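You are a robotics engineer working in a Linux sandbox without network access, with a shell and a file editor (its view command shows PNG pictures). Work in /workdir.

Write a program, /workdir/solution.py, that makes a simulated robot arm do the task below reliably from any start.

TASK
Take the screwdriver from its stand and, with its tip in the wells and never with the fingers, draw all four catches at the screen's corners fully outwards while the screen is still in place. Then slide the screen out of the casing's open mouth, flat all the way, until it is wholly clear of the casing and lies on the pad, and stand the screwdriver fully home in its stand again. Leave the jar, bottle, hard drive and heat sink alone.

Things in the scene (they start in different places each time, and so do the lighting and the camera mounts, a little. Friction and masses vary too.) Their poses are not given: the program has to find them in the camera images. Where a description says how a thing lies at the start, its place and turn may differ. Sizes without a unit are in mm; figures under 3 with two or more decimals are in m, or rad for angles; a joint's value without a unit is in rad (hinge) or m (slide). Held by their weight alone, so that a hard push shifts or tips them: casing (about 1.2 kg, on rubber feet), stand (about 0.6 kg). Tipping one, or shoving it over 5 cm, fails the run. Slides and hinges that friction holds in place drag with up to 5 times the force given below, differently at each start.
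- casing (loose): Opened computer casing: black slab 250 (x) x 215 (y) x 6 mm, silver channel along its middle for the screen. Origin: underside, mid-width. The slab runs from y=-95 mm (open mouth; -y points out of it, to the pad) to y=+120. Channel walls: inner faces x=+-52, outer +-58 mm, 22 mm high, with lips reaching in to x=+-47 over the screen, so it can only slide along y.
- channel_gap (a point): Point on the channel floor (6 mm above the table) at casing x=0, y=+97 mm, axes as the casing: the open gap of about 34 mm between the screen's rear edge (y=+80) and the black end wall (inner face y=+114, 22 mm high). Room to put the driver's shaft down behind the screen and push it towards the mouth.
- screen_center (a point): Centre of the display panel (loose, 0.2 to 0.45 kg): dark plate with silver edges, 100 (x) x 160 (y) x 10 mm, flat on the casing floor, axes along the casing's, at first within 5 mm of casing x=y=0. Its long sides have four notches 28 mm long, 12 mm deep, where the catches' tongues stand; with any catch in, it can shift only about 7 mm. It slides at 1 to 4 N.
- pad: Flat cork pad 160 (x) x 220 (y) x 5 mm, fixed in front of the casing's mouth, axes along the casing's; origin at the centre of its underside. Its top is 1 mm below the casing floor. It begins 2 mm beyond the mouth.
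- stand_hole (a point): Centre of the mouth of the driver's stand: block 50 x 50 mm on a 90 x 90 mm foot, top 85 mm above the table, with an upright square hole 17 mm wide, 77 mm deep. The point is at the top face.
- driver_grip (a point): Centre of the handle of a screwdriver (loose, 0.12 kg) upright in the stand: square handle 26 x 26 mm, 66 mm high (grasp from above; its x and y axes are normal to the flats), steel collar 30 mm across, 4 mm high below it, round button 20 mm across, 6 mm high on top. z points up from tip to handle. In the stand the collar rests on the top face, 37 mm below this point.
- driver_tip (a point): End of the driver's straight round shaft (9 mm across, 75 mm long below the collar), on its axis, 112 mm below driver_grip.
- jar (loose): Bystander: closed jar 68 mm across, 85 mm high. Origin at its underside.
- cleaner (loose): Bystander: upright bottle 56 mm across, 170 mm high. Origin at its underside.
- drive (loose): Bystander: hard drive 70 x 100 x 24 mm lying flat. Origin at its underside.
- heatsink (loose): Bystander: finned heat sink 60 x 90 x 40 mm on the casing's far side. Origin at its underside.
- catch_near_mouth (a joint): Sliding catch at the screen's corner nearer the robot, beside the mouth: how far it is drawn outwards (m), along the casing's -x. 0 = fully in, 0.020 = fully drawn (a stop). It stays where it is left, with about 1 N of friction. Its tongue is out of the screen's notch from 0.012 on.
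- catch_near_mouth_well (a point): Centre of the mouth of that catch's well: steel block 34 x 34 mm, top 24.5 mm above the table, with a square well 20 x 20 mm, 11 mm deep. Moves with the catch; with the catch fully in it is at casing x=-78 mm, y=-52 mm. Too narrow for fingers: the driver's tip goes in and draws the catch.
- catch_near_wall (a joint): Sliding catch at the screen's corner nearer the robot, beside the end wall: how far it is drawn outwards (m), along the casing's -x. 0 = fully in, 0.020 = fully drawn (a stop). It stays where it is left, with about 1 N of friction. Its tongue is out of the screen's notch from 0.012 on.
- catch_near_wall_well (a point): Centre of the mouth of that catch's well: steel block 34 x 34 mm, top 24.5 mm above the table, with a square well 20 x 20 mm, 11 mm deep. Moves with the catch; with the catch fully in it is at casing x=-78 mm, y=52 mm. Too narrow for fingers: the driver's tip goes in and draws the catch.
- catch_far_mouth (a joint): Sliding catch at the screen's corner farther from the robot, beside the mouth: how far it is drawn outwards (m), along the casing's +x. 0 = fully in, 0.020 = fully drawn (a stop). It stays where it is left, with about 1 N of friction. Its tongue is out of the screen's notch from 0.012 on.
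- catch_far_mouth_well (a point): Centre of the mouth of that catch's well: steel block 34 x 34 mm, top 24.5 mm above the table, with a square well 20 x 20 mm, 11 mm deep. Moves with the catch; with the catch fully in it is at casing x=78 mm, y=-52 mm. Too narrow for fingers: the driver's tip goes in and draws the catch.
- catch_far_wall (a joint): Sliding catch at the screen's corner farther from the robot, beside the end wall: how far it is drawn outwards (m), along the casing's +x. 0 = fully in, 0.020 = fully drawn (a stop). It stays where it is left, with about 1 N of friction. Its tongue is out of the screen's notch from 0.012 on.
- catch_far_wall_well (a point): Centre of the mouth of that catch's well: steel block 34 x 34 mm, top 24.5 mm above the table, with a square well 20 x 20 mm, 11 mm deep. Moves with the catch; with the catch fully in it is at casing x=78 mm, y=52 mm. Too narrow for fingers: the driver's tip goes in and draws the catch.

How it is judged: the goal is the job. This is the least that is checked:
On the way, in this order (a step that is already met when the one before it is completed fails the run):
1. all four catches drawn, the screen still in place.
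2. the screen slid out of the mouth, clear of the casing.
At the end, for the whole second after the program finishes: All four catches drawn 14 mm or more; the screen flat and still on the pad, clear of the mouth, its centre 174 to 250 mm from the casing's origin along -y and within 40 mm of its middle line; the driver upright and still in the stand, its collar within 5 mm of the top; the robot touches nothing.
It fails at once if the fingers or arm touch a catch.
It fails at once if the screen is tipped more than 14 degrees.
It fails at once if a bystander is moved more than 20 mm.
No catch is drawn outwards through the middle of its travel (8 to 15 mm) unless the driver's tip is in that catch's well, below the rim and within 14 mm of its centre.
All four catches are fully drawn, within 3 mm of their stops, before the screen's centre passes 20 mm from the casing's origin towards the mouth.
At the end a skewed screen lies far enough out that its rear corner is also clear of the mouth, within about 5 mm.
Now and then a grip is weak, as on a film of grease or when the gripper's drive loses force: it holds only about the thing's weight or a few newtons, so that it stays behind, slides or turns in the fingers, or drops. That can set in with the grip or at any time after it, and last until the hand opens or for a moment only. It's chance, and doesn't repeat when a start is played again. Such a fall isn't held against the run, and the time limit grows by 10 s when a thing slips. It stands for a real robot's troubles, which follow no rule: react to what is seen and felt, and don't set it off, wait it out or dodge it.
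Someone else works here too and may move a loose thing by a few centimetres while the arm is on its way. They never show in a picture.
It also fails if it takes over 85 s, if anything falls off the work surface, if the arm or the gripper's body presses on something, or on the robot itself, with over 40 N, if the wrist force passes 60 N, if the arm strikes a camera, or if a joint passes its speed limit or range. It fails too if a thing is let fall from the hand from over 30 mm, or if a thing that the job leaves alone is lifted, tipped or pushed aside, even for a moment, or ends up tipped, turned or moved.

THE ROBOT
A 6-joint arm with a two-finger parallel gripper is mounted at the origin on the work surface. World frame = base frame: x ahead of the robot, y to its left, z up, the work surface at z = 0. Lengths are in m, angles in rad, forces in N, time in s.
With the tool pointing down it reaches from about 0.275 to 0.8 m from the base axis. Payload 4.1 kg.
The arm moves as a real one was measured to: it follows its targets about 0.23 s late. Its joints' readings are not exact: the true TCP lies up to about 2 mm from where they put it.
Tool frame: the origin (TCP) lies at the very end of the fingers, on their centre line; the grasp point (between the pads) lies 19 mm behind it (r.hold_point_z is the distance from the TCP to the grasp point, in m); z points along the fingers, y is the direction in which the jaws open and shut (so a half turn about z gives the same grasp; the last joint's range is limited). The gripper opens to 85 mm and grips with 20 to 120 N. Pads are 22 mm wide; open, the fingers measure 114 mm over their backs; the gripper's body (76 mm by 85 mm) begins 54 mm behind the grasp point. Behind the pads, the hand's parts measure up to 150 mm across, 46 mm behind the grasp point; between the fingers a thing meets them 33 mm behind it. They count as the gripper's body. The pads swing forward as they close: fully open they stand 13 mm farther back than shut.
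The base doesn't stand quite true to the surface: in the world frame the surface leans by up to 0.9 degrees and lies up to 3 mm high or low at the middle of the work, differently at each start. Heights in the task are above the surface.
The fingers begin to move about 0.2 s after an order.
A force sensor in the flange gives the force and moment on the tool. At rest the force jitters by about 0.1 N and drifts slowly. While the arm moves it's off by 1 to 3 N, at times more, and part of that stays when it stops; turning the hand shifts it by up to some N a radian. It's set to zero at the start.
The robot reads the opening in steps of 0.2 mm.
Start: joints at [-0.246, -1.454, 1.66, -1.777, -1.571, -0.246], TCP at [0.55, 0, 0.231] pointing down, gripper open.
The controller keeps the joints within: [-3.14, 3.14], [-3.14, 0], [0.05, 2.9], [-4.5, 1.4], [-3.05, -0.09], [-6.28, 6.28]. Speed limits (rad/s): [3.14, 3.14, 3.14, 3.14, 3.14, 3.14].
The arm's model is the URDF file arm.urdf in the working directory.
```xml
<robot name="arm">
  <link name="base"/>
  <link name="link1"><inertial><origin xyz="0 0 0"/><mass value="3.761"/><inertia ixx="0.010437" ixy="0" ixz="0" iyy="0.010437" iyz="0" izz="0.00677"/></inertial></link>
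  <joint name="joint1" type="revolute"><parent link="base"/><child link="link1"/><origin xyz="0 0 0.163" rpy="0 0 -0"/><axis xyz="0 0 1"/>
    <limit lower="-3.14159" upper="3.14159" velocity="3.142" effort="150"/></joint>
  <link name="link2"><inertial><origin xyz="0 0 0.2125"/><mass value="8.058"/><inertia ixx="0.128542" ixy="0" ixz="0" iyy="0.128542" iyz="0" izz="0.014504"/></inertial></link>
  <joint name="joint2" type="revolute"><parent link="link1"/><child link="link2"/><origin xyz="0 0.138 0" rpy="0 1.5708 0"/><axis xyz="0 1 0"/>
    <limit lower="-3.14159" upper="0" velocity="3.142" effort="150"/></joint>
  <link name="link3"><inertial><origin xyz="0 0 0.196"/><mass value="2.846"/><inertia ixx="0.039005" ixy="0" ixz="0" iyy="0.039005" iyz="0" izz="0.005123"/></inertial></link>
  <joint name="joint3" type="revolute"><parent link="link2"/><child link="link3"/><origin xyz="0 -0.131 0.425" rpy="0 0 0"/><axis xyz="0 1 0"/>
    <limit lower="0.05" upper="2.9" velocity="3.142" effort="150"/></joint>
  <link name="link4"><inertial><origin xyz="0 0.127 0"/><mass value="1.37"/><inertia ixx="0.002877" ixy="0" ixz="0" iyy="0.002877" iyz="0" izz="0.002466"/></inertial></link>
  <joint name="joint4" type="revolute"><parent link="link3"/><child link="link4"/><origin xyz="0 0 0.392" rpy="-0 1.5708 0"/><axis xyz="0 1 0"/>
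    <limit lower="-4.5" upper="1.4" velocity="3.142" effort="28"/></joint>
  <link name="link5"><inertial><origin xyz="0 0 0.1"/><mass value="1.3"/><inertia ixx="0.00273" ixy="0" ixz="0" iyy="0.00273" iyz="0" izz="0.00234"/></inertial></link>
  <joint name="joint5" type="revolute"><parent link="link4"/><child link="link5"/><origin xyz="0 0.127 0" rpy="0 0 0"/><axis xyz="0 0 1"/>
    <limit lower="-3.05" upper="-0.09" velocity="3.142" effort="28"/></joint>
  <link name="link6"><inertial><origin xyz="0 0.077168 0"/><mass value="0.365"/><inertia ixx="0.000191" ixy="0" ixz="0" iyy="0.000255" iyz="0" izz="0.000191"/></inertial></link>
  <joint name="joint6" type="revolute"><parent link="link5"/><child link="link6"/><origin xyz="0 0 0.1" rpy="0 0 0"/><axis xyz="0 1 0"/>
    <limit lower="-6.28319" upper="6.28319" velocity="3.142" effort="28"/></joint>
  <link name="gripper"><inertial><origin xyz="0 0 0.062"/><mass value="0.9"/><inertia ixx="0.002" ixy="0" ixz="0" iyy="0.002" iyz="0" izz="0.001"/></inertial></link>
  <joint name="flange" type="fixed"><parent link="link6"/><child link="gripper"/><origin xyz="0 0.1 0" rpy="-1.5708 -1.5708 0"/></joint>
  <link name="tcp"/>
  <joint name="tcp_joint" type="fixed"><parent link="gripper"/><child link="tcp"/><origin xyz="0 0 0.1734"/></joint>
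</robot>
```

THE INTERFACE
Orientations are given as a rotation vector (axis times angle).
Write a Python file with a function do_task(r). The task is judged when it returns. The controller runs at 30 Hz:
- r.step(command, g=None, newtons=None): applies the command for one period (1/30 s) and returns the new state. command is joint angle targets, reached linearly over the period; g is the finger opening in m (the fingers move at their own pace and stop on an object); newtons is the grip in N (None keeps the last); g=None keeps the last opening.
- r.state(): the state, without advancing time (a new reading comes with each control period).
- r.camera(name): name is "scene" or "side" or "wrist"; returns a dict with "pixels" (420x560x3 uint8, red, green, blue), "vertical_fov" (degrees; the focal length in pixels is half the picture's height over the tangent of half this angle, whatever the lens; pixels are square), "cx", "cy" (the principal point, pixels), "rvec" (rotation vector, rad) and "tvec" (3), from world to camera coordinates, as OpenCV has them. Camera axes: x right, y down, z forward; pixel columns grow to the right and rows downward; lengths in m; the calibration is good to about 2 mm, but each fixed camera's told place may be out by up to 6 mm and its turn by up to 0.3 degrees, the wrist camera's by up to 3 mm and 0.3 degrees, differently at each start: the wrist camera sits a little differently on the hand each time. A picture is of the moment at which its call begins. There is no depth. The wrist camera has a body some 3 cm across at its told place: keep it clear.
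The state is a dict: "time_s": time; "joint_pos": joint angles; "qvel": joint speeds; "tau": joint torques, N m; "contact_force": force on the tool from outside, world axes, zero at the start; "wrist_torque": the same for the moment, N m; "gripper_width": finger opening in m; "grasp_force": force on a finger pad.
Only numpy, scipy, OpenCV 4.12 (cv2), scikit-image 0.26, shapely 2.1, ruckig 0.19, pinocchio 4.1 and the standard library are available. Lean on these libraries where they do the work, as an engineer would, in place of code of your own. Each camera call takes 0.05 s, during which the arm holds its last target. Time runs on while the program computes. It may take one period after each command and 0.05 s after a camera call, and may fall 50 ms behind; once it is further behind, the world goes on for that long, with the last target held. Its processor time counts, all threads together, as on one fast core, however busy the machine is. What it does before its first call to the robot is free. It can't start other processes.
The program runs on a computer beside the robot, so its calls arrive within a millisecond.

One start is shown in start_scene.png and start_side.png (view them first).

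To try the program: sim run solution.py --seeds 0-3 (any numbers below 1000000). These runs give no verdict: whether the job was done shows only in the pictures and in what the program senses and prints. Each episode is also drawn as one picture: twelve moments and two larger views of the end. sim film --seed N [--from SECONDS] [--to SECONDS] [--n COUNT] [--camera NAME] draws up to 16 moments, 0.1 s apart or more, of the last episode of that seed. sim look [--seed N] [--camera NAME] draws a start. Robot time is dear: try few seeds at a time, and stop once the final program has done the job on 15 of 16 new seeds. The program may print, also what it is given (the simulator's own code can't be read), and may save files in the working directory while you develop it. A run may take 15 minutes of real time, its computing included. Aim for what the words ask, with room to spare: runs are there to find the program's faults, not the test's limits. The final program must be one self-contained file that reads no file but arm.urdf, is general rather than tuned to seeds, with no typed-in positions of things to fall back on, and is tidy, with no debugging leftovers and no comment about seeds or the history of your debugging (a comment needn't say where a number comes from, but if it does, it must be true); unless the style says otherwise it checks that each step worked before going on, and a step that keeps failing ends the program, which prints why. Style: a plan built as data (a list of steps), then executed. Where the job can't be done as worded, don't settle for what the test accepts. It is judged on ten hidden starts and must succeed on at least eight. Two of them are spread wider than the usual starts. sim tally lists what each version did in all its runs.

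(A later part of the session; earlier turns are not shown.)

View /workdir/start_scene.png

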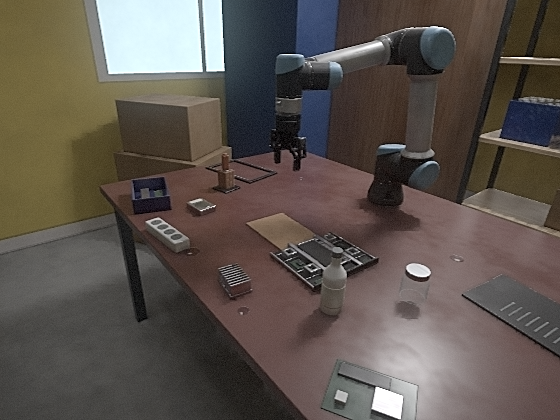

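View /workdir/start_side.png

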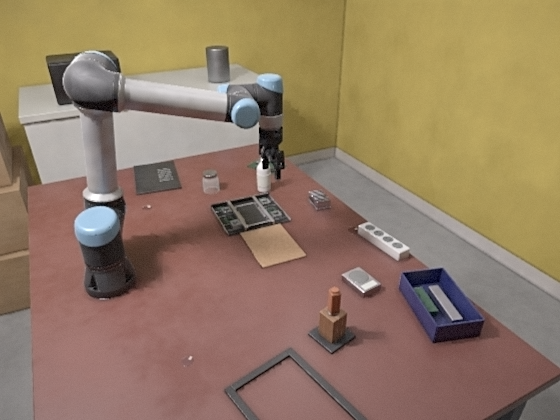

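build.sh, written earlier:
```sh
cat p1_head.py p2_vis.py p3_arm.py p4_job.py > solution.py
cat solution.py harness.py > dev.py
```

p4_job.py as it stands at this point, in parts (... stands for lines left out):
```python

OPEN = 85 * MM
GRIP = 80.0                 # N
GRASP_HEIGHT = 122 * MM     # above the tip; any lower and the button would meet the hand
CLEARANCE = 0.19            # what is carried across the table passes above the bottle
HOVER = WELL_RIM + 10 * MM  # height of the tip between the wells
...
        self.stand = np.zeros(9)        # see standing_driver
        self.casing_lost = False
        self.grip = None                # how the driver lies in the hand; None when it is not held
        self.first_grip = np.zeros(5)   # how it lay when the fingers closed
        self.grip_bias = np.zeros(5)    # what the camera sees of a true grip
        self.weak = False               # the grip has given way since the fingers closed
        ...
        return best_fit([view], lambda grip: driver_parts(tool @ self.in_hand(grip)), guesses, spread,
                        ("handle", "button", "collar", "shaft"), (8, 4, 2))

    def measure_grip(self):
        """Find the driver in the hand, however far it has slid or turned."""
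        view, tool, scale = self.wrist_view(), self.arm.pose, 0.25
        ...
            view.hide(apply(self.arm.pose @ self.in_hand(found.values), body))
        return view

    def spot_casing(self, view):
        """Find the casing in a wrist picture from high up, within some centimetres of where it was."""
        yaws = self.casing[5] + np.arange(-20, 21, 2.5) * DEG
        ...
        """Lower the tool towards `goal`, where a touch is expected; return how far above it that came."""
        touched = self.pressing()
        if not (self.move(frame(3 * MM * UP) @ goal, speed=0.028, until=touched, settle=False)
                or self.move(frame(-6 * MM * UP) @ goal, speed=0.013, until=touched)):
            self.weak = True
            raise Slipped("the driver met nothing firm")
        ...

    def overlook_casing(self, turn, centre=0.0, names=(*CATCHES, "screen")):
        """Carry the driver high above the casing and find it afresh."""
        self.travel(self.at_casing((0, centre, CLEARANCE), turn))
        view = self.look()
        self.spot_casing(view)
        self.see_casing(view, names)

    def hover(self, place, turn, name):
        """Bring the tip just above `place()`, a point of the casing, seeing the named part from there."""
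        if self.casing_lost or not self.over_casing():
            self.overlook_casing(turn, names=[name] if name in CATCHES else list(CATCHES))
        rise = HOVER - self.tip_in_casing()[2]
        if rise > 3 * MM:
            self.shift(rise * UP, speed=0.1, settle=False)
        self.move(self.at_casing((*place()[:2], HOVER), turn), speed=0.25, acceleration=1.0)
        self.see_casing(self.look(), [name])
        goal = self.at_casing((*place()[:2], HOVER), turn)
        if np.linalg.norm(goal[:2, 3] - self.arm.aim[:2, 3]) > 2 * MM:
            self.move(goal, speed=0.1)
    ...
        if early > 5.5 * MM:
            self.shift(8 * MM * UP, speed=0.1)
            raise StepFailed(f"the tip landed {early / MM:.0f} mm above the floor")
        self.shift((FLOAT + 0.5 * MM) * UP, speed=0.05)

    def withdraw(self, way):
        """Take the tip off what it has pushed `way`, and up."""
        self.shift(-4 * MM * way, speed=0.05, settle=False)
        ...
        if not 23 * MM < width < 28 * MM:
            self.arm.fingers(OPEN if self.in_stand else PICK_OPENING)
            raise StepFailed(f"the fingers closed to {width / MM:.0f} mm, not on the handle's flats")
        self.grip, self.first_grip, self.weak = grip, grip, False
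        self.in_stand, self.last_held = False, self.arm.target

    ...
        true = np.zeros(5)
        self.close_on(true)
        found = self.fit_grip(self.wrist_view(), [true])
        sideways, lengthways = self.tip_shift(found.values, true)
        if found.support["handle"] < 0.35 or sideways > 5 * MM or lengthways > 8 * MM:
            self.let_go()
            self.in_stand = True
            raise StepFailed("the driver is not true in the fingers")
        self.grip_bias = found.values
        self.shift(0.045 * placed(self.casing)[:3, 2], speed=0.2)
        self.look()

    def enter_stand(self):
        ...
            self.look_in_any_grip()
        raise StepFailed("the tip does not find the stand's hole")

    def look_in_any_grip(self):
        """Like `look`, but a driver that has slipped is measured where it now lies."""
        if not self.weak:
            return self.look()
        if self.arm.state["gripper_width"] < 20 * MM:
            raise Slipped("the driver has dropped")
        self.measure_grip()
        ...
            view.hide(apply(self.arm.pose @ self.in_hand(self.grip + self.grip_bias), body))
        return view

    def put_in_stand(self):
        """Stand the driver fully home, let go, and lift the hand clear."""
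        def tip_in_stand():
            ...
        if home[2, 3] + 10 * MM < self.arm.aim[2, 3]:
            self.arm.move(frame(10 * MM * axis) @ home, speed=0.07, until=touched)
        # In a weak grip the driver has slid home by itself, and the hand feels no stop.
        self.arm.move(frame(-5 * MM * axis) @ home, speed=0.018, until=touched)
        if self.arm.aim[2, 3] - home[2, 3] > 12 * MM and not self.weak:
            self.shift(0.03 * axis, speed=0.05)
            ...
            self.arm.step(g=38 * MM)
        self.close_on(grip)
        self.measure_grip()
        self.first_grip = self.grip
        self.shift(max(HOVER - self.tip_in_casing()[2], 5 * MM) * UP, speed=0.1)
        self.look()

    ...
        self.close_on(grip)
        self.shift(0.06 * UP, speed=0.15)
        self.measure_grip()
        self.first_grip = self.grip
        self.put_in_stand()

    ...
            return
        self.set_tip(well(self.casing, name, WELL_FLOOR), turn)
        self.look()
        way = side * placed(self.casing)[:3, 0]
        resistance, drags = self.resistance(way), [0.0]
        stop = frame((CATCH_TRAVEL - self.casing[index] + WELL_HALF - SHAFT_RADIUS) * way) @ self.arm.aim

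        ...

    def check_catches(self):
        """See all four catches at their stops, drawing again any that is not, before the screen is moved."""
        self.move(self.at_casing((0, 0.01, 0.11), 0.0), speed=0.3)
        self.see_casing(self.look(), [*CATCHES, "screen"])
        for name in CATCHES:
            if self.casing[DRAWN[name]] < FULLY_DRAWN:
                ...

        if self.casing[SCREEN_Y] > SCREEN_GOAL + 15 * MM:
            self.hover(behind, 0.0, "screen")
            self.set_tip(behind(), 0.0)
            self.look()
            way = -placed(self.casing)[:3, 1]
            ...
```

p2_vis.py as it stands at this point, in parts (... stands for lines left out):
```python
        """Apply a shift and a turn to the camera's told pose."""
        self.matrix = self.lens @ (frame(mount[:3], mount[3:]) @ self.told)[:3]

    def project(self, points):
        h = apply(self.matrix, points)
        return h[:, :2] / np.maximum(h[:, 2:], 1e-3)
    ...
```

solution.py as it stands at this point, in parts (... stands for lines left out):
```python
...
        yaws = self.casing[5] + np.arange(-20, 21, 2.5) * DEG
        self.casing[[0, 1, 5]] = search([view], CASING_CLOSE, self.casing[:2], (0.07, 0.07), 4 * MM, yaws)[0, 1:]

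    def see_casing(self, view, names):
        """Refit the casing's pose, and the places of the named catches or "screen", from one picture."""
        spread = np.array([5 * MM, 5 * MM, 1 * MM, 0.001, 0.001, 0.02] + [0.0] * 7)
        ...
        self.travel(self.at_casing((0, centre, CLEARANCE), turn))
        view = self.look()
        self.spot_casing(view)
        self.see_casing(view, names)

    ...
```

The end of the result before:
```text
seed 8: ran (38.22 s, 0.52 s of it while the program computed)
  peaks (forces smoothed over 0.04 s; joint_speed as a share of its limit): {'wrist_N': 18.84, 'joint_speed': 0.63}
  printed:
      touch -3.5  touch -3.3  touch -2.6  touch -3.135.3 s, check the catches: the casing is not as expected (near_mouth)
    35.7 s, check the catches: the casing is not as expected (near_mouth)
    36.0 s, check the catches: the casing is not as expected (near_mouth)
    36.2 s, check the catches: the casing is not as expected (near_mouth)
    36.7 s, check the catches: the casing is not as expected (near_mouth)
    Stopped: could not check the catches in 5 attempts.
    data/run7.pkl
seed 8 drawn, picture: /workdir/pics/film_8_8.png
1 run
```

```bash
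cd /workdir; cat > show.py <<'E'
# usage: show.py run.pkl [t0 t1] : prints fits, draws pictures with last fit
import pickle,sys,cv2,numpy as np
np.set_printoptions(precision=1,suppress=True,linewidth=220)
log,shots,notes=pickle.load(open(sys.argv[1],'rb'))
t0,t1=(float(sys.argv[2]),float(sys.argv[3])) if len(sys.argv)>3 else (0,999)
last={}
for t,i,n,(v,s),p,m in notes:
    if t0<=t<=t1:
        k=(i,n[0])
        if k not in last or n[0]=='see_casing' or sum(s.values())>sum(last[k][3].values()) or set(s)!=set(last[k][3]):last[k]=(t,n,v,s,p,m)
ims={}
for (i,_),(t,n,v,s,p,m) in last.items():
    print(round(t,1),i,'<'.join(n[:3]),v*1e3,' '.join(f'{a}={b:.2f}' for a,b in s.items()))
    im=ims.setdefault(i,shots[i][3]['pixels'][...,::-1].copy())
    for P in p:
        h=P@m[:,:3].T+m[:,3];cv2.polylines(im,[cv2.convexHull((h[:,:2]/h[:,2:]*16).astype(np.int32))],True,(0,255,0),1,cv2.LINE_AA,4)
for i,s in enumerate(shots):
    if t0<=s[0]<=t1:
        ims.setdefault(i,s[3]['pixels'][...,::-1].copy());cv2.putText(ims[i],f'{i} {s[0]:.1f}',(5,20),0,.7,(0,255,255),2)
J=[ims[i] for i in sorted(ims)][:16];J+=[J[0]*0]*(-len(J)%4)
cv2.imwrite('m0.png',np.vstack([np.hstack(J[i:i+4]) for i in range(0,len(J),4)]))
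E
python show.py data/run7.pkl 0 35.5;python show.py data/run7.pkl 27 35.8 >/dev/null; python - <<'E'
import pickle,itertools
log,_,_=pickle.load(open('/workdir/data/run7.pkl','rb'))
print([(k,round(list(g)[-1][1]['time_s'],1)) for k,g in itertools.groupby(log,lambda x:x[0])])
E
```

View /workdir/m0.png

```text
2.5 3 calibrate<do_task<do_task [537.   86.2  -0.8   7.3   8.7 207.8   0.3   1.7   1.4   2.    0.3  -1.1  -1.1  -1.    0.8   0.5  -1.   -0.6   0.1] rails=0.90 near_wall=0.98 near_mouth=0.93 far_mouth=0.93 far_wall=0.98 screen=0.88
4.3 4 see_stand<take_from_stand<hold_driver [ 459.2 -354.3   -3.2    5.6    4.  1330.2   -0.1    0.6  582.7] button=0.43 handle=0.58 block shading=0.76 block=0.69 foot=0.86
5.3 5 see_stand<take_from_stand<hold_driver [ 459.2 -354.1   -2.7    5.6    0.5 1331.3   -0.1    0.3  572.2] button=0.45 handle=0.66 block shading=0.72 block=0.68 foot=0.83
7.2 6 fit_grip<take_from_stand<hold_driver [  0.5  -0.   -1.1   0.4 -10. ] handle=0.51 button=0.30 collar=0.09 shaft=0.01
8.0 7 fit_grip<look<take_from_stand [  1.5  -0.3  -2.2  -2.9 -22. ] handle=0.54 button=0.32 collar=0.33 shaft=0.64
10.5 8 fit_grip<look<overlook_casing [ 0.4 -0.1 -0.9 -2.4  5.1] handle=0.47 button=0.19 collar=0.43 shaft=0.95
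10.5 8 see_casing<overlook_casing<hover [537.4  86.8  -0.7   7.5   8.7 207.9   0.4   1.7   1.4   2.    0.3  -1.1  -1.1] rails=0.89 near_wall=0.99 near_mouth=1.00 far_mouth=1.00 far_wall=1.00 screen=0.88
11.8 9 fit_grip<look<hover [ 0.  -0.3  0.3 -3.2  3.6] handle=0.46 button=0.50 collar=0.58 shaft=0.72
11.8 9 see_casing<hover<draw_catch [536.4  86.4  -1.2   7.6   9.  206.2  20.    1.7   1.4   2.    0.3  -1.1  -1.1] rails=0.88 near_wall=0.96 near_mouth=0.00 far_mouth=0.00 far_wall=1.00 screen=0.83
13.9 10 fit_grip<look<draw_catch [ 0.5 -0.4 -0.3 -3.3 -5.1] handle=0.44 button=0.66 collar=0.38 shaft=0.61
16.5 11 fit_grip<look<draw_catch [ 0.2 -0.3  0.2 -2.5  1.3] handle=0.42 button=0.45 collar=0.48 shaft=0.67
16.5 11 see_casing<draw_catch<do_task [536.5  86.4  -1.8   7.2   9.3 206.7  20.1   1.7   1.4   2.    0.3  -1.1  -1.1] rails=0.93 near_wall=0.96 near_mouth=0.00 far_mouth=0.00 far_wall=0.25 screen=0.81
17.5 12 fit_grip<look<hover [ 0.2 -0.2  0.2 -2.2  2.1] handle=0.44 button=0.50 collar=0.67 shaft=0.87
17.5 12 see_casing<hover<draw_catch [536.4  86.2  -0.7   7.7   7.7 208.   20.1  20.    1.4   2.    0.3  -1.1  -1.1] rails=0.92 near_wall=1.00 near_mouth=0.97 far_mouth=1.00 far_wall=0.12 screen=0.79
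19.6 13 fit_grip<look<draw_catch [ 0.7 -0.4 -0.6 -2.7 -6.1] handle=0.54 button=0.50 collar=0.46 shaft=0.69
22.1 14 fit_grip<look<draw_catch [ 0.5 -0.2 -0.2 -2.   0.6] handle=0.43 button=0.47 collar=0.62 shaft=0.72
22.1 14 see_casing<draw_catch<do_task [535.7  86.5  -0.8   8.4   6.9 208.6  20.1  20.3   1.4   2.    0.3  -1.1  -1.1] rails=0.93 near_wall=1.00 near_mouth=0.93 far_mouth=0.50 far_wall=0.00 screen=0.79
23.5 15 fit_grip<look<hover [ 0.2 -0.1  0.4 -2.2  0.7] handle=0.43 button=0.50 collar=0.66 shaft=0.83
23.5 15 see_casing<hover<draw_catch [536.2  84.8  -1.5   8.6   6.3 208.5  20.1  20.3  20.    2.    0.3  -1.1  -1.1] rails=0.74 near_wall=1.00 near_mouth=0.83 far_mouth=0.97 far_wall=1.00 screen=0.75
25.5 16 fit_grip<look<draw_catch [ 0.2  0.   0.3 -1.2 -1.4] handle=0.43 button=0.50 collar=0.46 shaft=0.80
28.1 17 fit_grip<look<draw_catch [ 0.1 -0.1  0.5 -1.   0.8] handle=0.35 button=0.50 collar=0.49 shaft=0.79
28.1 17 see_casing<draw_catch<do_task [536.3  84.6  -1.5   8.9   6.3 207.4  20.1  20.3  19.7   2.    0.3  -1.1  -1.1] rails=0.69 near_wall=0.00 near_mouth=0.85 far_mouth=1.00 far_wall=1.00 screen=0.69
29.1 18 fit_grip<look<hover [ 0.3  0.   0.3 -0.6 -0.8] handle=0.42 button=0.41 collar=0.63 shaft=0.72
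29.1 18 see_casing<hover<draw_catch [536.7  84.9  -2.2   8.5   6.2 208.8  20.1  20.3  19.7  20.    0.3  -1.1  -1.1] rails=0.75 near_wall=0.92 near_mouth=0.67 far_mouth=0.00 far_wall=0.98 screen=0.85
31.2 19 fit_grip<look<draw_catch [-0.1  0.2  0.8 -1.2 -0.7] handle=0.42 button=0.47 collar=0.46 shaft=0.79
33.7 20 fit_grip<look<draw_catch [ 0.3 -0.3  0.3 -2.2 -0.4] handle=0.36 button=0.36 collar=0.56 shaft=0.69
33.7 20 see_casing<draw_catch<do_task [536.7  84.4  -2.3   8.3   6.  209.2  20.1  20.3  19.7  19.9   0.3  -1.1  -1.1] rails=0.73 near_wall=0.96 near_mouth=0.74 far_mouth=0.00 far_wall=1.00 screen=0.85
35.3 21 fit_grip<look<check_catches [  1.4  -0.1  -1.8  -2.7 -15.9] handle=0.52 button=0.32 collar=0.50 shaft=0.45
35.3 21 see_casing<check_catches<do_task [536.7  85.8  -1.6   8.4   5.8 209.5  20.1  20.   19.5  19.7   0.1  -0.8  -4.5] rails=0.74 near_wall=1.00 near_mouth=0.38 far_mouth=0.98 far_wall=1.00 screen=0.80
[('calibrate', 0.8), ('move', 0.9), ('calibrate', 2.3), ('move', 2.7), ('travel', 4.1), ('move', 4.3), ('take_from_stand', 5.1), ('move', 5.3), ('pressing', 5.5), ('take_from_stand', 6.3), ('move', 6.5), ('close_on', 7.2), ('move', 8.8), ('travel', 10.4), ('move', 11.8), ('pressing', 11.9), ('move', 13.9), ('resistance', 14.1), ('move', 17.5), ('pressing', 17.6), ('move', 19.6), ('resistance', 19.7), ('move', 23.5), ('pressing', 23.6), ('move', 25.5), ('resistance', 25.6), ('move', 29.1), ('pressing', 29.2), ('move', 31.2), ('resistance', 31.3), ('move', 36.7)]
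```

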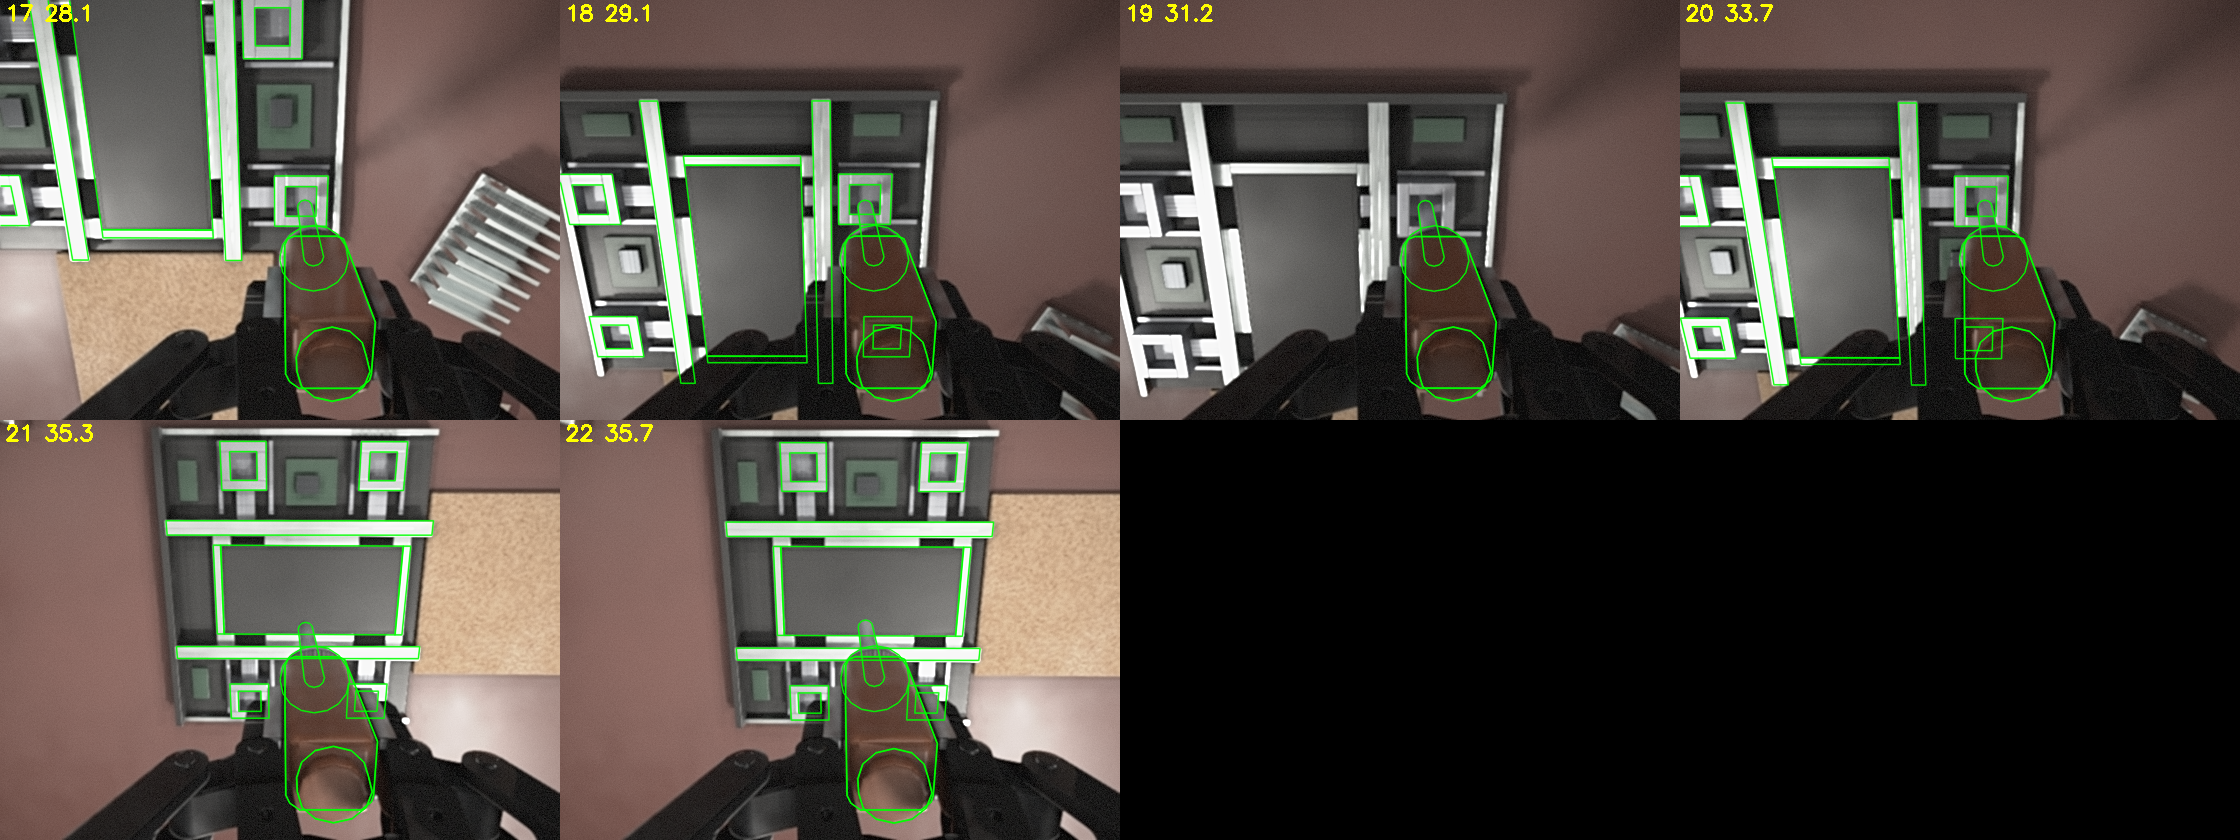

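```bash
cd /workdir; python - <<'E'
s=open('p4_job.py').read()
a=s.index('    def measure_grip(self)');b=s.index('    def spot_casing')
s=s[:a]+'''    def search_grip(self, view):
        """Find the driver in the hand, however far it has slid or turned."""
        tool, scale = self.arm.pose, 0.25
        gain = cv2.resize(view.cues()[HANDLE_HUE] - 0.4 * view.clear, None, fx=scale, fy=scale).astype(np.float32)
        body = np.vstack([HANDLE[::2], BUTTON[1::4]])

        def overlap(grip):
            outline = view.outline(apply(tool @ self.in_hand(grip), body), scale)
            return (cv2.fillConvexPoly(np.zeros_like(gain), outline, 1) * gain).sum()

        expected = self.grip + self.grip_bias
        trials = [expected + (x * MM, 0, z * MM, 0, pitch * DEG)
                  for x in range(-12, 13, 4) for z in range(-10, 41, 5) for pitch in range(-36, 37, 6)]
        guesses = [expected, *sorted(trials, key=overlap)[-8:]]
        return self.fit_grip(view, guesses, (6 * MM, 2 * MM, 6 * MM, 0.02, 0.1))

    def measure_grip(self):
        """Take the driver's place in the hand from a new picture, and return that with the driver masked."""
        if self.arm.state["gripper_width"] < 20 * MM:
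            raise Slipped("the driver has dropped")
        view = self.wrist_view()
        found = self.search_grip(view)
        self.grip, self.grip_seen = found.values - self.grip_bias, found.values
        return self.allow_for_driver(view, found, True)

    def allow_for_driver(self, view, found, tip_shows):
        """Mask the driver in the picture, and move the tip's estimate onto the line of sight on which it is seen."""
        seen = self.arm.pose @ self.in_hand(found.values)
        if tip_shows and found.support["shaft"] > 0.5:
            sight = seen[:3, 3] - view.position()
            miss = seen[:3, 3] - self.tip()
            miss -= sight * (miss @ sight) / (sight @ sight)
            self.grip = self.grip + np.r_[0.6 * miss @ self.arm.pose[:3, :3], 0, 0]
        for body in (HANDLE, BUTTON, COLLAR, SHAFT):
            view.hide(apply(seen, body))
        return view

    def look(self, tip_shows=True):
        """A picture from the wrist; a driver in the hand is checked for slip and masked."""
        def moved(found):
            change = found.values - self.grip_seen
            return np.linalg.norm(change[:3]) > 5 * MM or abs(change[4]) > 2.5 * DEG

        if self.grip is None:
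            return self.wrist_view()
        if self.weak:
            raise Slipped("the grip gave way")
        view = self.wrist_view()
        found = self.fit_grip(view, [self.grip_seen])
        if moved(found) or found.support["handle"] < 0.4:
            found = self.search_grip(view)
        if moved(found):
            self.weak = True
            raise Slipped("the driver has moved in the fingers")
        return self.allow_for_driver(view, found, tip_shows)

'''+s[b:]
s=s.replace("self.first_grip = np.zeros(5)   # how it lay when the fingers closed","self.grip_seen = np.zeros(5)    # how the camera saw it lie when the fingers had closed")
s=s.replace("self.grip, self.first_grip, self.weak = grip, grip, False","self.grip, self.weak = grip, False")
s=s.replace("        self.first_grip = self.grip\n","")
s=s.replace('''        sideways, lengthways = self.tip_shift(found.values, true)
        if found.support["handle"] < 0.35 or sideways > 5 * MM or lengthways > 8 * MM:''','''        if found.support["handle"] < 0.25 or np.linalg.norm(found.values[:3]) > 9 * MM:''')
s=s.replace("self.grip_bias = found.values\n","self.grip_bias = self.grip_seen = found.values\n")
s=s.replace('''speed=0.2)
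        self.look()''','''speed=0.2)
        self.look(tip_shows=False)''')
a=s.index('    def look_in_any_grip');b=s.index('    def put_in_stand')
s=s[:a]+'''    def look_in_any_grip(self):
        """Like `look`, but a driver that has slipped is measured where it now lies."""
        return self.measure_grip() if self.weak else self.look()

'''+s[b:]
s=s.replace("frame(-6 * MM * UP) @ goal","frame(-8 * MM * UP) @ goal").replace("frame(-5 * MM * axis)","frame(-7 * MM * axis)").replace("GRASP_HEIGHT = 122","GRASP_HEIGHT = 124")
s=s.replace('''        self.move(self.at_casing((0, 0.01, 0.11), 0.0), speed=0.3)
''','''        if self.casing_lost or not self.over_casing():
            self.overlook_casing(0.0)
        self.move(self.at_casing((-0.045, 0.01, 0.13), 0.0), speed=0.3)
''')
s=s.replace("self.travel(self.at_casing((0, centre, CLEARANCE), turn))","self.travel(frame(-0.03 * np.array([np.cos(self.casing[5] + turn), np.sin(self.casing[5] + turn), 0]))\n                    @ self.at_casing((0, centre, CLEARANCE), turn))")
s=s.replace('''        self.travel(frame(-0.03 * np.array([np.cos(self.casing[5] + turn), np.sin(self.casing[5] + turn), 0]))
                    @ self.at_casing((0, centre, CLEARANCE), turn))''','''        self.travel(self.at_casing((-0.03 * np.cos(turn), centre - 0.03 * np.sin(turn), CLEARANCE), turn))''')
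s=s.replace('''            self.set_tip(behind(), 0.0)
            self.look()''','''            self.set_tip(behind(), 0.0)''').replace('''turn)
        self.look()
        way = side''','''turn)
        way = side''').replace('''        self.shift((FLOAT + 0.5 * MM) * UP, speed=0.05)
''','''        self.shift((FLOAT + 0.5 * MM) * UP, speed=0.05)
        self.look(tip_shows=False)
''')
open('p4_job.py','w').write(s)
s=open('p2_vis.py').read()
s=s.replace('''    def project(self''','''    def position(self):
        return -np.linalg.solve(self.matrix[:, :3], self.matrix[:, 3])

    def project(self''')
open('p2_vis.py','w').write(s)
E
sh build.sh; time sim run dev.py --seeds 8,1,15 2>&1 || sim run dev.py --seeds 14-16
```

```text
seed 8: ran (54.51 s, 0.68 s of it while the program computed)
  peaks (forces smoothed over 0.04 s; joint_speed as a share of its limit): {'wrist_N': 22.27, 'joint_speed': 0.63}
  printed:
      touch -3.1  touch -2.4  touch -1.7  touch -1.9  touch -2.6Done: catches drawn 19.8, 20.0, 19.9, 20.0 mm; screen at x = -4, y = -204 mm; driver in its stand.
    data/run8.pkl
seed 1: ran (54.0 s, 0.53 s of it while the program computed)
  peaks (forces smoothed over 0.04 s; joint_speed as a share of its limit): {'wrist_N': 17.14, 'joint_speed': 0.69}
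  printed:
      touch -2.3  touch -2.3  touch -2.5  touch -2.7  touch -2.6Done: catches drawn 19.4, 19.8, 20.0, 19.8 mm; screen at x = -5, y = -204 mm; driver in its stand.
    data/run9.pkl
seed 15: ran (61.62 s, 0.98 s of it while the program computed)
  peaks (forces smoothed over 0.04 s; joint_speed as a share of its limit): {'wrist_N': 16.85, 'joint_speed': 0.68}
  printed:
    7.3 s, take the driver: the grip gave way
      touch -1.1  touch -1.0  touch -0.8  touch -0.6  touch -1.3Done: catches drawn 19.8, 19.6, 20.2, 19.9 mm; screen at x = -5, y = -204 mm; driver in its stand.
    data/run10.pkl
seed 1 drawn, picture: /workdir/pics/film_11_1.png
seed 8 drawn, picture: /workdir/pics/film_11_8.png
seed 15 drawn, picture: /workdir/pics/film_11_15.png
3 run

real	1m39.980s
user	0m0.049s
sys	0m0.007s
```

View /workdir/pics/film_11_15.png

```bash
cd /workdir; python show.py data/run10.pkl 4 20; python show.py data/run9.pkl 33 60; cat > tr.py <<'E'
import pickle,sys,numpy as np
exec(open('solution.py').read())
np.set_printoptions(precision=2,suppress=True,linewidth=200)
log,shots,_=pickle.load(open(sys.argv[1],'rb'))
class R:
    def state(s):return log[0][1]
A=Arm(R(),None)
for t,s,q in log[::int(sys.argv[4]) if len(sys.argv)>4 else 1]:
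    if float(sys.argv[2])<s['time_s']<float(sys.argv[3]):print(t,round(s['time_s'],2),(A.forward(s['joint_pos'])[:3,3]*1e3).round(1),s['contact_force'].round(1),s['wrist_torque'].round(2),round(s['gripper_width']*1e3,1),round(s['grasp_force'],1))
E
python tr.py data/run10.pkl 6.7 11 2;  python tr.py data/run9.pkl 46 53 4
```

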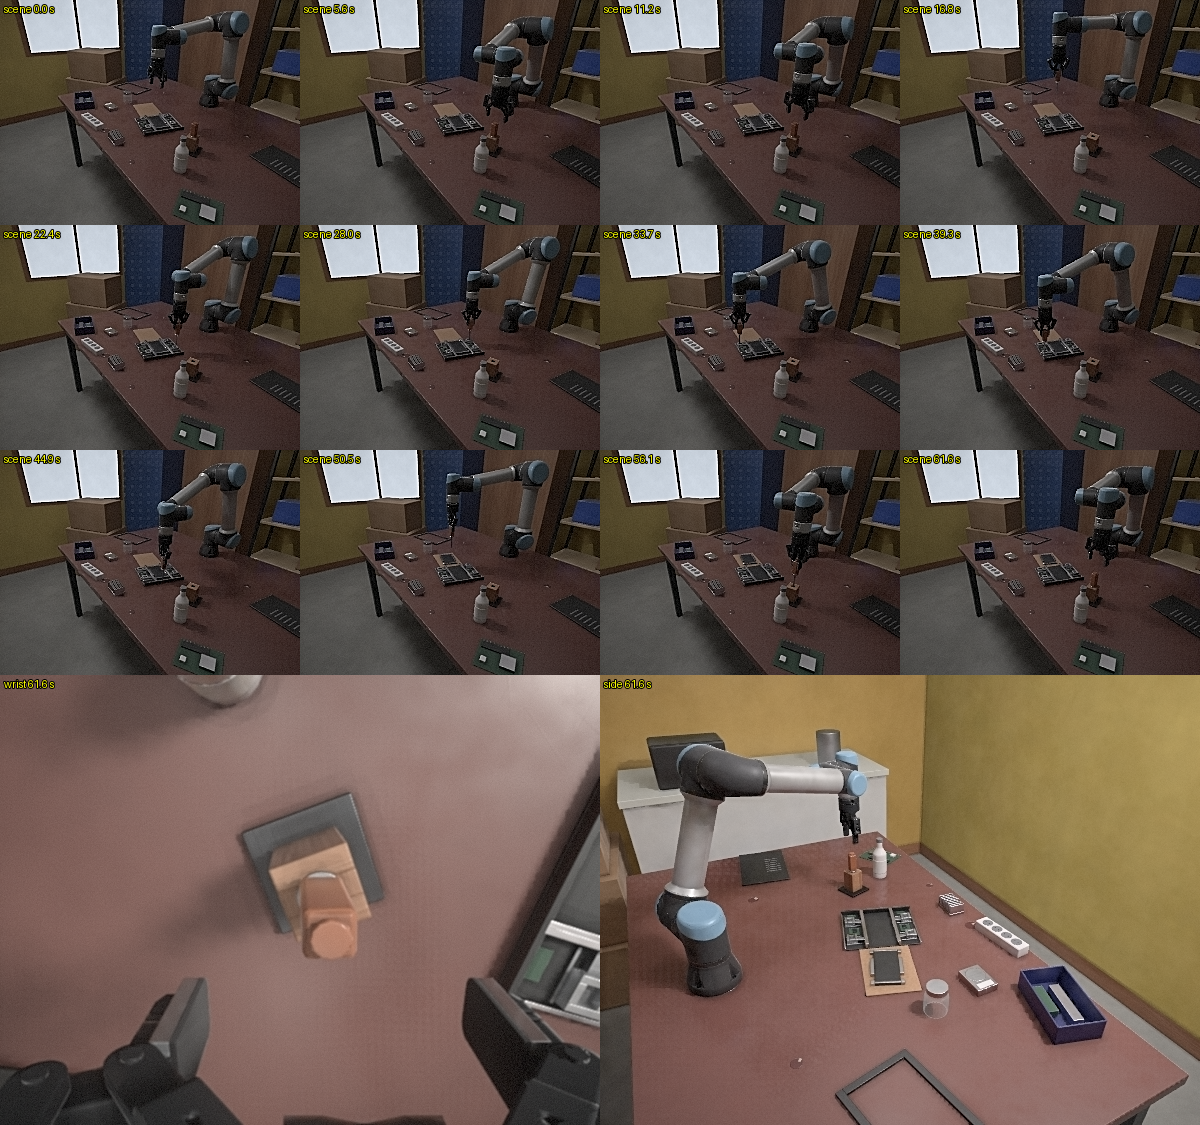

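```text
4.2 4 see_stand<take_from_stand<hold_driver [ 567.6  321.1   -0.4   18.8    2.2  351.9    0.5    0.1 -236.8] button=0.60 handle=0.40 block shading=0.76 block=0.89 foot=1.00
5.1 5 see_stand<take_from_stand<hold_driver [ 567.8  320.5    0.    17.2    3.9  350.4    0.4    0.1 1324. ] button=0.47 handle=0.47 block shading=0.70 block=0.91 foot=0.96
6.9 6 fit_grip<take_from_stand<hold_driver [  0.5   0.3   0.7  -0.9 -19.2] handle=0.49 button=0.50 collar=0.10 shaft=0.23
7.3 7 fit_grip<search_grip<measure_grip [ 1.3 -0.1  0.1 -0.3 -8.1] handle=0.29 button=0.50 collar=0.48 shaft=0.23
10.5 8 see_stand<take_from_stand<hold_driver [ 567.5  320.8   -0.2   19.1    3.5  351.     0.4    0.2 -266.8] button=0.56 handle=0.47 block shading=0.76 block=0.90 foot=0.98
11.4 9 see_stand<take_from_stand<hold_driver [ 567.8  320.5   -0.    17.3    4.   351.6    0.2    0.3 1309.8] button=0.49 handle=0.50 block shading=0.68 block=0.91 foot=0.97
13.2 10 fit_grip<take_from_stand<hold_driver [  0.2   0.3   1.   -0.8 -16.3] handle=0.49 button=0.50 collar=0.10 shaft=0.15
14.0 11 fit_grip<look<take_from_stand [  1.8   0.   -1.2  -4.5 -36.7] handle=0.43 button=0.50 collar=0.45 shaft=0.40
16.5 12 fit_grip<look<overlook_casing [  0.8  -0.1  -0.1  -2.6 -13.7] handle=0.43 button=0.16 collar=0.77 shaft=0.82
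16.5 12 see_casing<overlook_casing<hover [ 535.    11.3   -1.4   16.6   -0.9 -312.     1.5    0.9    0.8    1.1    0.2   -3.     0.6] rails=0.94 near_wall=1.00 near_mouth=1.00 far_mouth=0.90 far_wall=0.99 screen=0.88
17.9 13 fit_grip<look<hover [ 0.3 -0.2  0.9 -3.3 -8.7] handle=0.50 button=0.44 collar=0.66 shaft=0.86
17.9 13 see_casing<hover<draw_catch [ 535.3   11.4   -2.5   16.1   -0.9 -310.6   20.     0.9    0.8    1.1    0.2   -3.     0.6] rails=0.91 near_wall=0.89 near_mouth=0.00 far_mouth=0.00 far_wall=0.94 screen=0.86
19.9 14 fit_grip<look<set_tip [  0.4  -0.1   0.7  -2.2 -11.9] handle=0.50 button=0.65 collar=0.81 shaft=0.43
33.6 20 fit_grip<look<draw_catch [-1.3  0.5  2.5  3.7 14.9] handle=0.44 button=0.50 collar=0.68 shaft=0.32
33.6 20 see_casing<draw_catch<do_task [562.9 137.8  -1.4   6.8  14.9 323.1  19.9  19.8  20.   19.9  -0.3  -0.9  -0.4] rails=0.87 near_wall=1.00 near_mouth=0.90 far_mouth=0.00 far_wall=0.98 screen=0.85
35.2 21 fit_grip<look<check_catches [-2.4  0.3  2.7 -6.7 45.4] handle=0.52 button=0.00 collar=0.46 shaft=0.29
35.2 21 see_casing<check_catches<do_task [562.  139.6  -1.3   6.9  14.7 324.1  19.7  19.9  20.   19.8  -0.3  -0.9  -0.2] rails=0.96 near_wall=0.87 near_mouth=1.00 far_mouth=1.00 far_wall=1.00 screen=0.85
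36.3 22 fit_grip<look<hover [  0.9   0.3  -0.4  -1.9 -10.2] handle=0.59 button=0.38 collar=0.69 shaft=0.52
36.3 22 see_casing<hover<push_screen [ 558.7  138.9   -1.9    7.9   14.6  322.8   19.7   19.9   20.    19.8   -0.2 -204.4    1. ] rails=0.89 near_wall=0.00 near_mouth=0.00 far_mouth=0.97 far_wall=1.00 screen=0.82
38.6 23 fit_grip<look<set_tip [ 0.5  0.3 -0.  -1.7 -6.2] handle=0.47 button=0.41 collar=0.63 shaft=0.46
44.4 24 fit_grip<look<overlook_casing [-0.1  0.5  0.6  0.2  1.3] handle=0.40 button=0.91 collar=0.58 shaft=0.54
44.4 24 see_casing<overlook_casing<push_screen [ 561.   139.1   -1.     7.9   14.2  323.3   19.4   19.8   20.    19.8   -5.2 -203.6  -85.7] rails=0.86 near_wall=0.76 near_mouth=0.87 far_mouth=0.82 far_wall=1.00 screen=0.91
46.1 25 fit_grip<look<look_in_any_grip [ 0.2  0.5  0.3 -0.1 -4.3] handle=0.42 button=0.94 collar=0.81 shaft=1.00
46.1 25 see_stand<enter_stand<put_in_stand [498.6 334.2  -2.9   5.5  14.2  43.5   0.    0.    0. ] hole=1.00 block shading=0.68 block=0.81 foot=1.00
47.1 26 fit_grip<look<look_in_any_grip [-0.   0.6  0.5  0.4 -1.4] handle=0.44 button=0.89 collar=0.75 shaft=0.99
47.1 26 see_stand<enter_stand<put_in_stand [498.5 333.5  -2.9   3.3  14.8  44.6   0.    0.    0. ] hole=1.00 block shading=0.51 block=0.81 foot=0.97
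52.5 27 see_stand<stand_driver<do_task [498.4 333.4  -3.4   1.8  13.5  45.2   0.5   0.1 -46.2] button=0.39 handle=0.52 block shading=0.45 block=0.82 foot=0.96
close_on 6.72 [568.6 318.8 115.3] [-0.3  0.2  0.9] [-0.02 -0.02  0.01] 44.0 0.0
close_on 6.79 [568.6 318.8 115.3] [-0.4  0.3  0.8] [-0.02 -0.02  0.01] 33.6 0.0
close_on 6.86 [568.7 318.8 115.5] [-0.7 -0.3  2. ] [-0.14  0.    0.01] 25.2 78.5
close_on 6.92 [568.7 318.8 115.5] [-0.2  0.2  2.2] [-0.01 -0.04  0.01] 25.2 78.7
move 7.04 [568.7 318.8 115.5] [-0.3  0.2  2.7] [-0.03 -0.02 -0.  ] 25.2 78.7
move 7.11 [568.5 318.8 115.5] [-0.2  0.2 -0.5] [-0.03 -0.01  0.01] 25.6 42.8
move 7.17 [568.4 318.7 116.7] [-0.1 -0.2 -1.7] [-0.01 -0.    0.  ] 25.9 14.8
move 7.24 [568.6 318.7 119.6] [ 0.  -0.1  0.7] [-0.02 -0.02  0.  ] 25.9 13.5
move 7.31 [568.6 318.8 119.4] [-0.4 -0.1 -1. ] [-0.03 -0.01  0.01] 25.9 13.4
put_in_stand 7.56 [568.4 318.7 116.3] [-0.5  0.2 -0.7] [-0.02 -0.03  0.01] 25.9 13.4
pressing 7.62 [568.4 318.7 116. ] [-0.1  0.1 -0.5] [-0.02 -0.01  0.  ] 25.9 13.4
put_in_stand 7.69 [568.4 318.7 115.9] [-0.4  0.  -0.6] [-0.02 -0.03  0.01] 25.9 13.4
put_in_stand 7.76 [568.4 318.7 115.8] [-0.4  0.1 -0.5] [-0.03 -0.02  0.  ] 25.9 13.4
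put_in_stand 7.83 [568.4 318.8 115.4] [-0.7 -0.2  2. ] [-0.07  0.04  0.02] 25.9 13.2
put_in_stand 7.89 [568.5 318.8 114.6] [-0.1 -0.3  1.9] [-0.07 -0.01  0.01] 25.9 13.3
put_in_stand 7.96 [568.5 318.8 113.5] [-0.6  0.1  1.3] [-0.03 -0.02  0.01] 25.9 13.3
put_in_stand 8.03 [568.5 318.8 112.4] [-0.4  0.4  1.9] [-0.03 -0.02  0.01] 25.9 13.3
put_in_stand 8.09 [568.5 318.8 111.2] [-0.6  0.4  1.7] [-0.04 -0.02 -0.  ] 25.9 13.3
put_in_stand 8.16 [568.5 318.9 110. ] [-0.3 -0.   2.4] [-0.04 -0.02  0.  ] 25.9 13.3
put_in_stand 8.22 [568.5 318.9 108.8] [-0.2 -0.1  2. ] [-0.05 -0.03  0.  ] 25.9 13.3
move 8.29 [568.5 318.9 107.9] [-0.3  0.1  1.9] [-0.02 -0.03  0.02] 25.9 13.3
let_go 8.36 [568.5 318.9 107.6] [-0.2  0.1  1.9] [-0.05 -0.02  0.01] 25.9 13.3
let_go 8.43 [568.5 318.9 107.5] [-0.3  0.1  1.8] [-0.07 -0.01  0.01] 25.9 13.3
let_go 8.49 [568.5 318.9 107.5] [-0.   0.   1.9] [-0.08 -0.    0.01] 25.9 13.3
let_go 8.56 [568.4 318.9 107.5] [-0.3  0.   0.9] [-0.03 -0.02  0.01] 29.4 0.0
let_go 8.62 [568.4 318.9 107.4] [-0.3  0.3  0.9] [-0.02 -0.01  0.  ] 39.1 0.0
let_go 8.69 [568.4 318.9 107.4] [-0.3  0.3  1. ] [-0.02 -0.02  0.01] 49.1 0.0
let_go 8.76 [568.4 318.9 107.4] [-0.2  0.1  0.8] [-0.   -0.02  0.01] 59.0 0.0
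let_go 8.82 [568.4 318.9 107.4] [-0.3  0.2  0.7] [-0.02 -0.02  0.02] 68.6 0.0
let_go 8.89 [568.4 318.9 107.4] [-0.4  0.   0.9] [-0.02 -0.02  0.01] 77.6 0.0
let_go 8.96 [568.4 318.9 107.4] [-0.1  0.1  0.9] [-0.01 -0.02 -0.  ] 84.6 0.0
let_go 9.03 [568.4 318.9 107.4] [-0.3 -0.1  0.8] [-0.03 -0.02  0.01] 84.9 0.0
shift 9.09 [568.4 318.9 107.4] [-0.2  0.2  0.7] [-0.01 -0.02  0.  ] 84.9 0.0
shift 9.16 [568.4 318.9 107.4] [0.  0.1 0.8] [-0.03 -0.02  0.01] 84.9 0.0
shift 9.22 [568.3 318.9 107.9] [-0.3 -0.   0.2] [-0.02 -0.02  0.  ] 84.9 0.0
shift 9.29 [568.2 318.8 110.7] [-0.3 -0.  -0.6] [-0.03 -0.01  0.02] 84.9 0.0
shift 9.36 [568.2 318.8 117.7] [ 0.2  0.3 -1.8] [-0.03  0.01  0.01] 84.9 0.0
shift 9.43 [568.3 318.8 129.3] [-0.7  0.9 -1.3] [-0.03 -0.01  0.01] 84.9 0.0
shift 9.49 [568.5 318.9 144.1] [-0.8  0.3 -0.5] [-0.03 -0.    0.02] 84.9 0.0
shift 9.56 [568.7 319.  159.9] [-0.8 -0.5  0.3] [-0.02 -0.02 -0.01] 84.9 0.0
shift 9.62 [568.8 319.  173.9] [-1.3  0.2  1. ] [-0.03 -0.    0.01] 84.9 0.0
shift 9.69 [568.8 319.  184. ] [-0.5  0.2  1.1] [-0.04  0.    0.  ] 84.9 0.0
shift 9.76 [568.7 319.  189.4] [-0.4 -0.5  0.8] [-0.02 -0.    0.  ] 84.9 0.0
travel 9.82 [568.6 319.  191.4] [-0.2  0.1  0.3] [-0.03 -0.01  0.01] 84.9 0.0
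travel 9.89 [568.5 318.9 192.2] [-0.2  0.1 -0.2] [-0.03 -0.01  0.02] 84.9 0.0
travel 9.96 [568.3 318.9 193.8] [-0.2  0.2 -0.9] [-0.04 -0.01  0.01] 84.9 0.0
travel 10.03 [568.2 319.1 198.2] [ 0.4  0.4 -0.8] [-0.04 -0.01  0.01] 84.9 0.0
travel 10.09 [568.1 319.4 205.8] [-0.2  0.3  0.5] [-0.02  0.    0.02] 84.9 0.0
travel 10.16 [568.1 319.8 214.6] [-0.7 -1.   0.2] [-0.01 -0.01  0.01] 84.9 0.0
travel 10.22 [568.1 320.2 222.4] [-0.5 -0.1  1.4] [ 0.01 -0.01  0.  ] 84.9 0.0
travel 10.29 [568.1 320.5 227.2] [-0.4  0.2  0.8] [-0.    0.01  0.  ] 84.9 0.0
move 10.36 [568.  320.5 229.1] [-0.5 -0.  -0.2] [-0.    0.02  0.  ] 84.9 0.0
move 10.43 [567.9 320.5 229.7] [ 0.1 -0.  -0.4] [-0.01  0.01  0.01] 84.9 0.0
take_from_stand 10.65 [567.8 320.5 230. ] [-0.3  0.1 -0.3] [-0.    0.01 -0.  ] 84.9 0.0
take_from_stand 10.72 [567.8 320.5 230. ] [-0.2  0.1 -0.5] [0.   0.01 0.01] 84.9 0.0
take_from_stand 10.78 [567.9 320.5 229.4] [-0.2  0.3  0.5] [-0.01 -0.    0.  ] 84.9 0.0
take_from_stand 10.85 [568.  320.4 226.6] [-0.1  0.2  1.8] [ 0. -0. -0.] 84.9 0.0
take_from_stand 10.92 [568.1 320.3 220.1] [0.3 0.3 1.6] [ 0.02 -0.02  0.01] 84.9 0.0
take_from_stand 10.98 [568.2 320.  210.1] [-0.2  1.1  0.1] [ 0.01 -0.03  0.01] 84.9 0.0
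move 46.05 [500.2 332.1 295.1] [-0.1  0.2 -1.1] [ 0.03 -0.01  0.  ] 25.2 79.6
enter_stand 46.23 [500.  332.9 295.2] [ 0.  -0.1 -1.2] [-0.02 -0.    0.  ] 25.2 79.6
enter_stand 46.37 [500.1 332.9 294.6] [ 0.2 -0.2 -0.8] [-0.03 -0.02 -0.01] 25.2 79.6
enter_stand 46.5 [500.5 333.  284.8] [-0.8  0.4  1.4] [-0.02 -0.01  0.01] 25.2 79.6
enter_stand 46.63 [501.1 333.2 258.4] [ 0.2 -0.2 -1.2] [-0.02 -0.03 -0.01] 25.2 79.6
enter_stand 46.77 [501.4 333.2 228.1] [ 0.1 -1.  -2. ] [-0.01 -0.02  0.01] 25.2 79.6
enter_stand 46.9 [501.4 333.2 211. ] [ 0.2  0.3 -2.4] [-0.01 -0.03 -0.01] 25.2 79.6
move 47.03 [501.6 333.2 207.6] [-0.1  0.3 -0.8] [-0.03 -0.02 -0.01] 25.2 79.6
move 47.22 [501.6 333.2 207.2] [-0.2  0.1 -0.5] [-0.01 -0.03  0.01] 25.2 79.6
move 47.35 [501.7 333.2 204.3] [-0.2 -0.2  0.4] [-0.01 -0.03 -0.  ] 25.2 79.6
move 47.48 [501.4 332.9 196.9] [ 0.2 -0.1 -1.6] [-0.02 -0.02 -0.02] 25.2 79.6
move 47.62 [501.4 332.8 194.5] [ 0.4 -0.1 -0.7] [-0.03 -0.03  0.  ] 25.2 79.6
move 47.75 [501.4 332.8 194.2] [ 0.4 -0.2 -0.7] [-0.03 -0.03  0.01] 25.2 79.6
move 47.88 [501.4 332.8 193.2] [ 0.3 -0.  -0.4] [-0.03 -0.01  0.  ] 25.2 79.6
move 48.02 [501.4 332.8 190.2] [ 0.5  0.3 -0.4] [-0.02 -0.04  0.  ] 25.2 79.6
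move 48.15 [501.3 332.9 186.9] [ 0.4 -0.1 -0.5] [-0.02 -0.03  0.  ] 25.2 79.6
move 48.28 [501.3 332.9 183.5] [ 0.4 -0.  -0.8] [-0.01 -0.02  0.  ] 25.2 79.6
move 48.42 [501.2 332.9 180.2] [ 0.1  0.2 -0.6] [-0.02 -0.03  0.02] 25.2 79.6
put_in_stand 48.55 [501.1 332.8 177.6] [ 0.2 -0.1 -1.1] [-0.02 -0.02 -0.  ] 25.2 79.6
put_in_stand 48.68 [501.1 332.9 177.2] [ 0.1  0.  -0.9] [-0.01 -0.03  0.  ] 25.2 79.6
put_in_stand 48.82 [501.2 332.9 176.6] [ 0.   0.1 -0.1] [-0.02 -0.03  0.  ] 25.2 79.6
put_in_stand 48.95 [501.1 332.9 170.5] [-0.1 -0.  -0.3] [-0.02 -0.02  0.  ] 25.2 79.6
put_in_stand 49.08 [501.  332.9 161.5] [ 0.  -0.4 -0.3] [-0.02 -0.02 -0.01] 25.2 79.6
put_in_stand 49.22 [500.8 333.  152.2] [ 0.4  0.1 -0.8] [-0.01 -0.02  0.01] 25.2 79.6
put_in_stand 49.35 [500.7 333.  142.9] [ 0.   0.  -0.9] [-0.02 -0.02 -0.01] 25.2 79.6
put_in_stand 49.48 [500.5 333.  133.6] [ 0.2 -0.1 -1.3] [-0.02 -0.02  0.01] 25.2 79.6
put_in_stand 49.62 [500.3 333.  125.1] [-0.4 -0.  -1.2] [-0.02 -0.04 -0.02] 25.2 79.6
move 49.75 [500.3 333.  122.4] [ 0.3 -0.5 -0.7] [-0.01 -0.03 -0.01] 25.2 79.6
put_in_stand 49.88 [500.3 333.  122.1] [ 0.1 -0.3 -0.4] [-0.03 -0.03 -0.01] 25.2 79.6
put_in_stand 50.02 [500.3 333.1 120.7] [ 0.1  0.  -0.5] [-0.02 -0.03  0.  ] 25.2 79.6
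put_in_stand 50.15 [500.3 333.1 118.4] [ 0.2 -0.1 -0.6] [-0.01 -0.02  0.01] 25.2 79.6
put_in_stand 50.28 [500.2 333.1 116. ] [ 0.2  0.2 -0.5] [-0.01 -0.02  0.01] 25.2 79.6
put_in_stand 50.42 [500.2 333.1 113.7] [ 0.3 -0.2 -0.3] [-0.02 -0.02  0.01] 25.2 79.6
move 50.55 [500.5 333.2 111.9] [-2.4 -1.5 16. ] [-0.43  0.7   0.  ] 25.2 81.5
move 50.68 [500.8 333.3 111.9] [-0.1  0.  10.5] [-0.1   0.03  0.  ] 25.2 81.3
let_go 50.82 [500.6 333.2 112. ] [1.2 0.1 4.3] [ 0.07 -0.3   0.  ] 25.2 80.4
let_go 50.95 [500.3 333.1 111.9] [ 0.3 -0.2  0.5] [-0.02 -0.01  0.  ] 33.6 0.0
let_go 51.08 [500.2 333.1 111.9] [ 0.4 -0.1  0.6] [-0.02 -0.03 -0.01] 53.2 0.0
let_go 51.22 [500.2 333.1 111.9] [0.5 0.  0.5] [-0.03 -0.03 -0.  ] 72.4 0.0
let_go 51.35 [500.2 333.1 112. ] [0.1 0.  0.6] [-0.02 -0.03  0.01] 84.9 0.0
shift 51.48 [500.2 333.1 112. ] [0.3 0.1 0.6] [-0.02 -0.03  0.  ] 84.9 0.0
shift 51.62 [500.1 333.1 113.5] [-0.1  0.2 -0.5] [-0.   -0.02  0.01] 84.9 0.0
shift 51.75 [500.  333.  127.6] [ 0.3  0.6 -1. ] [-0.01 -0.02  0.  ] 84.9 0.0
shift 51.88 [500.4 333.2 156.6] [0.2 0.3 0.6] [ 0.   -0.02  0.  ] 84.9 0.0
shift 52.02 [500.7 333.3 184.1] [-0.5 -0.9  1.6] [-0.03 -0.02 -0.01] 84.9 0.0
stand_driver 52.15 [500.5 333.2 195.2] [0.2 0.2 0.2] [-0.   -0.02  0.01] 84.9 0.0
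stand_driver 52.28 [500.1 333.1 197.2] [ 0.3 -0.2 -0.3] [-0.03 -0.04  0.  ] 84.9 0.0
move 52.42 [498.8 333.4 199.5] [-0.   0.4  0.3] [ 0.02  0.03 -0.  ] 84.9 0.0
```

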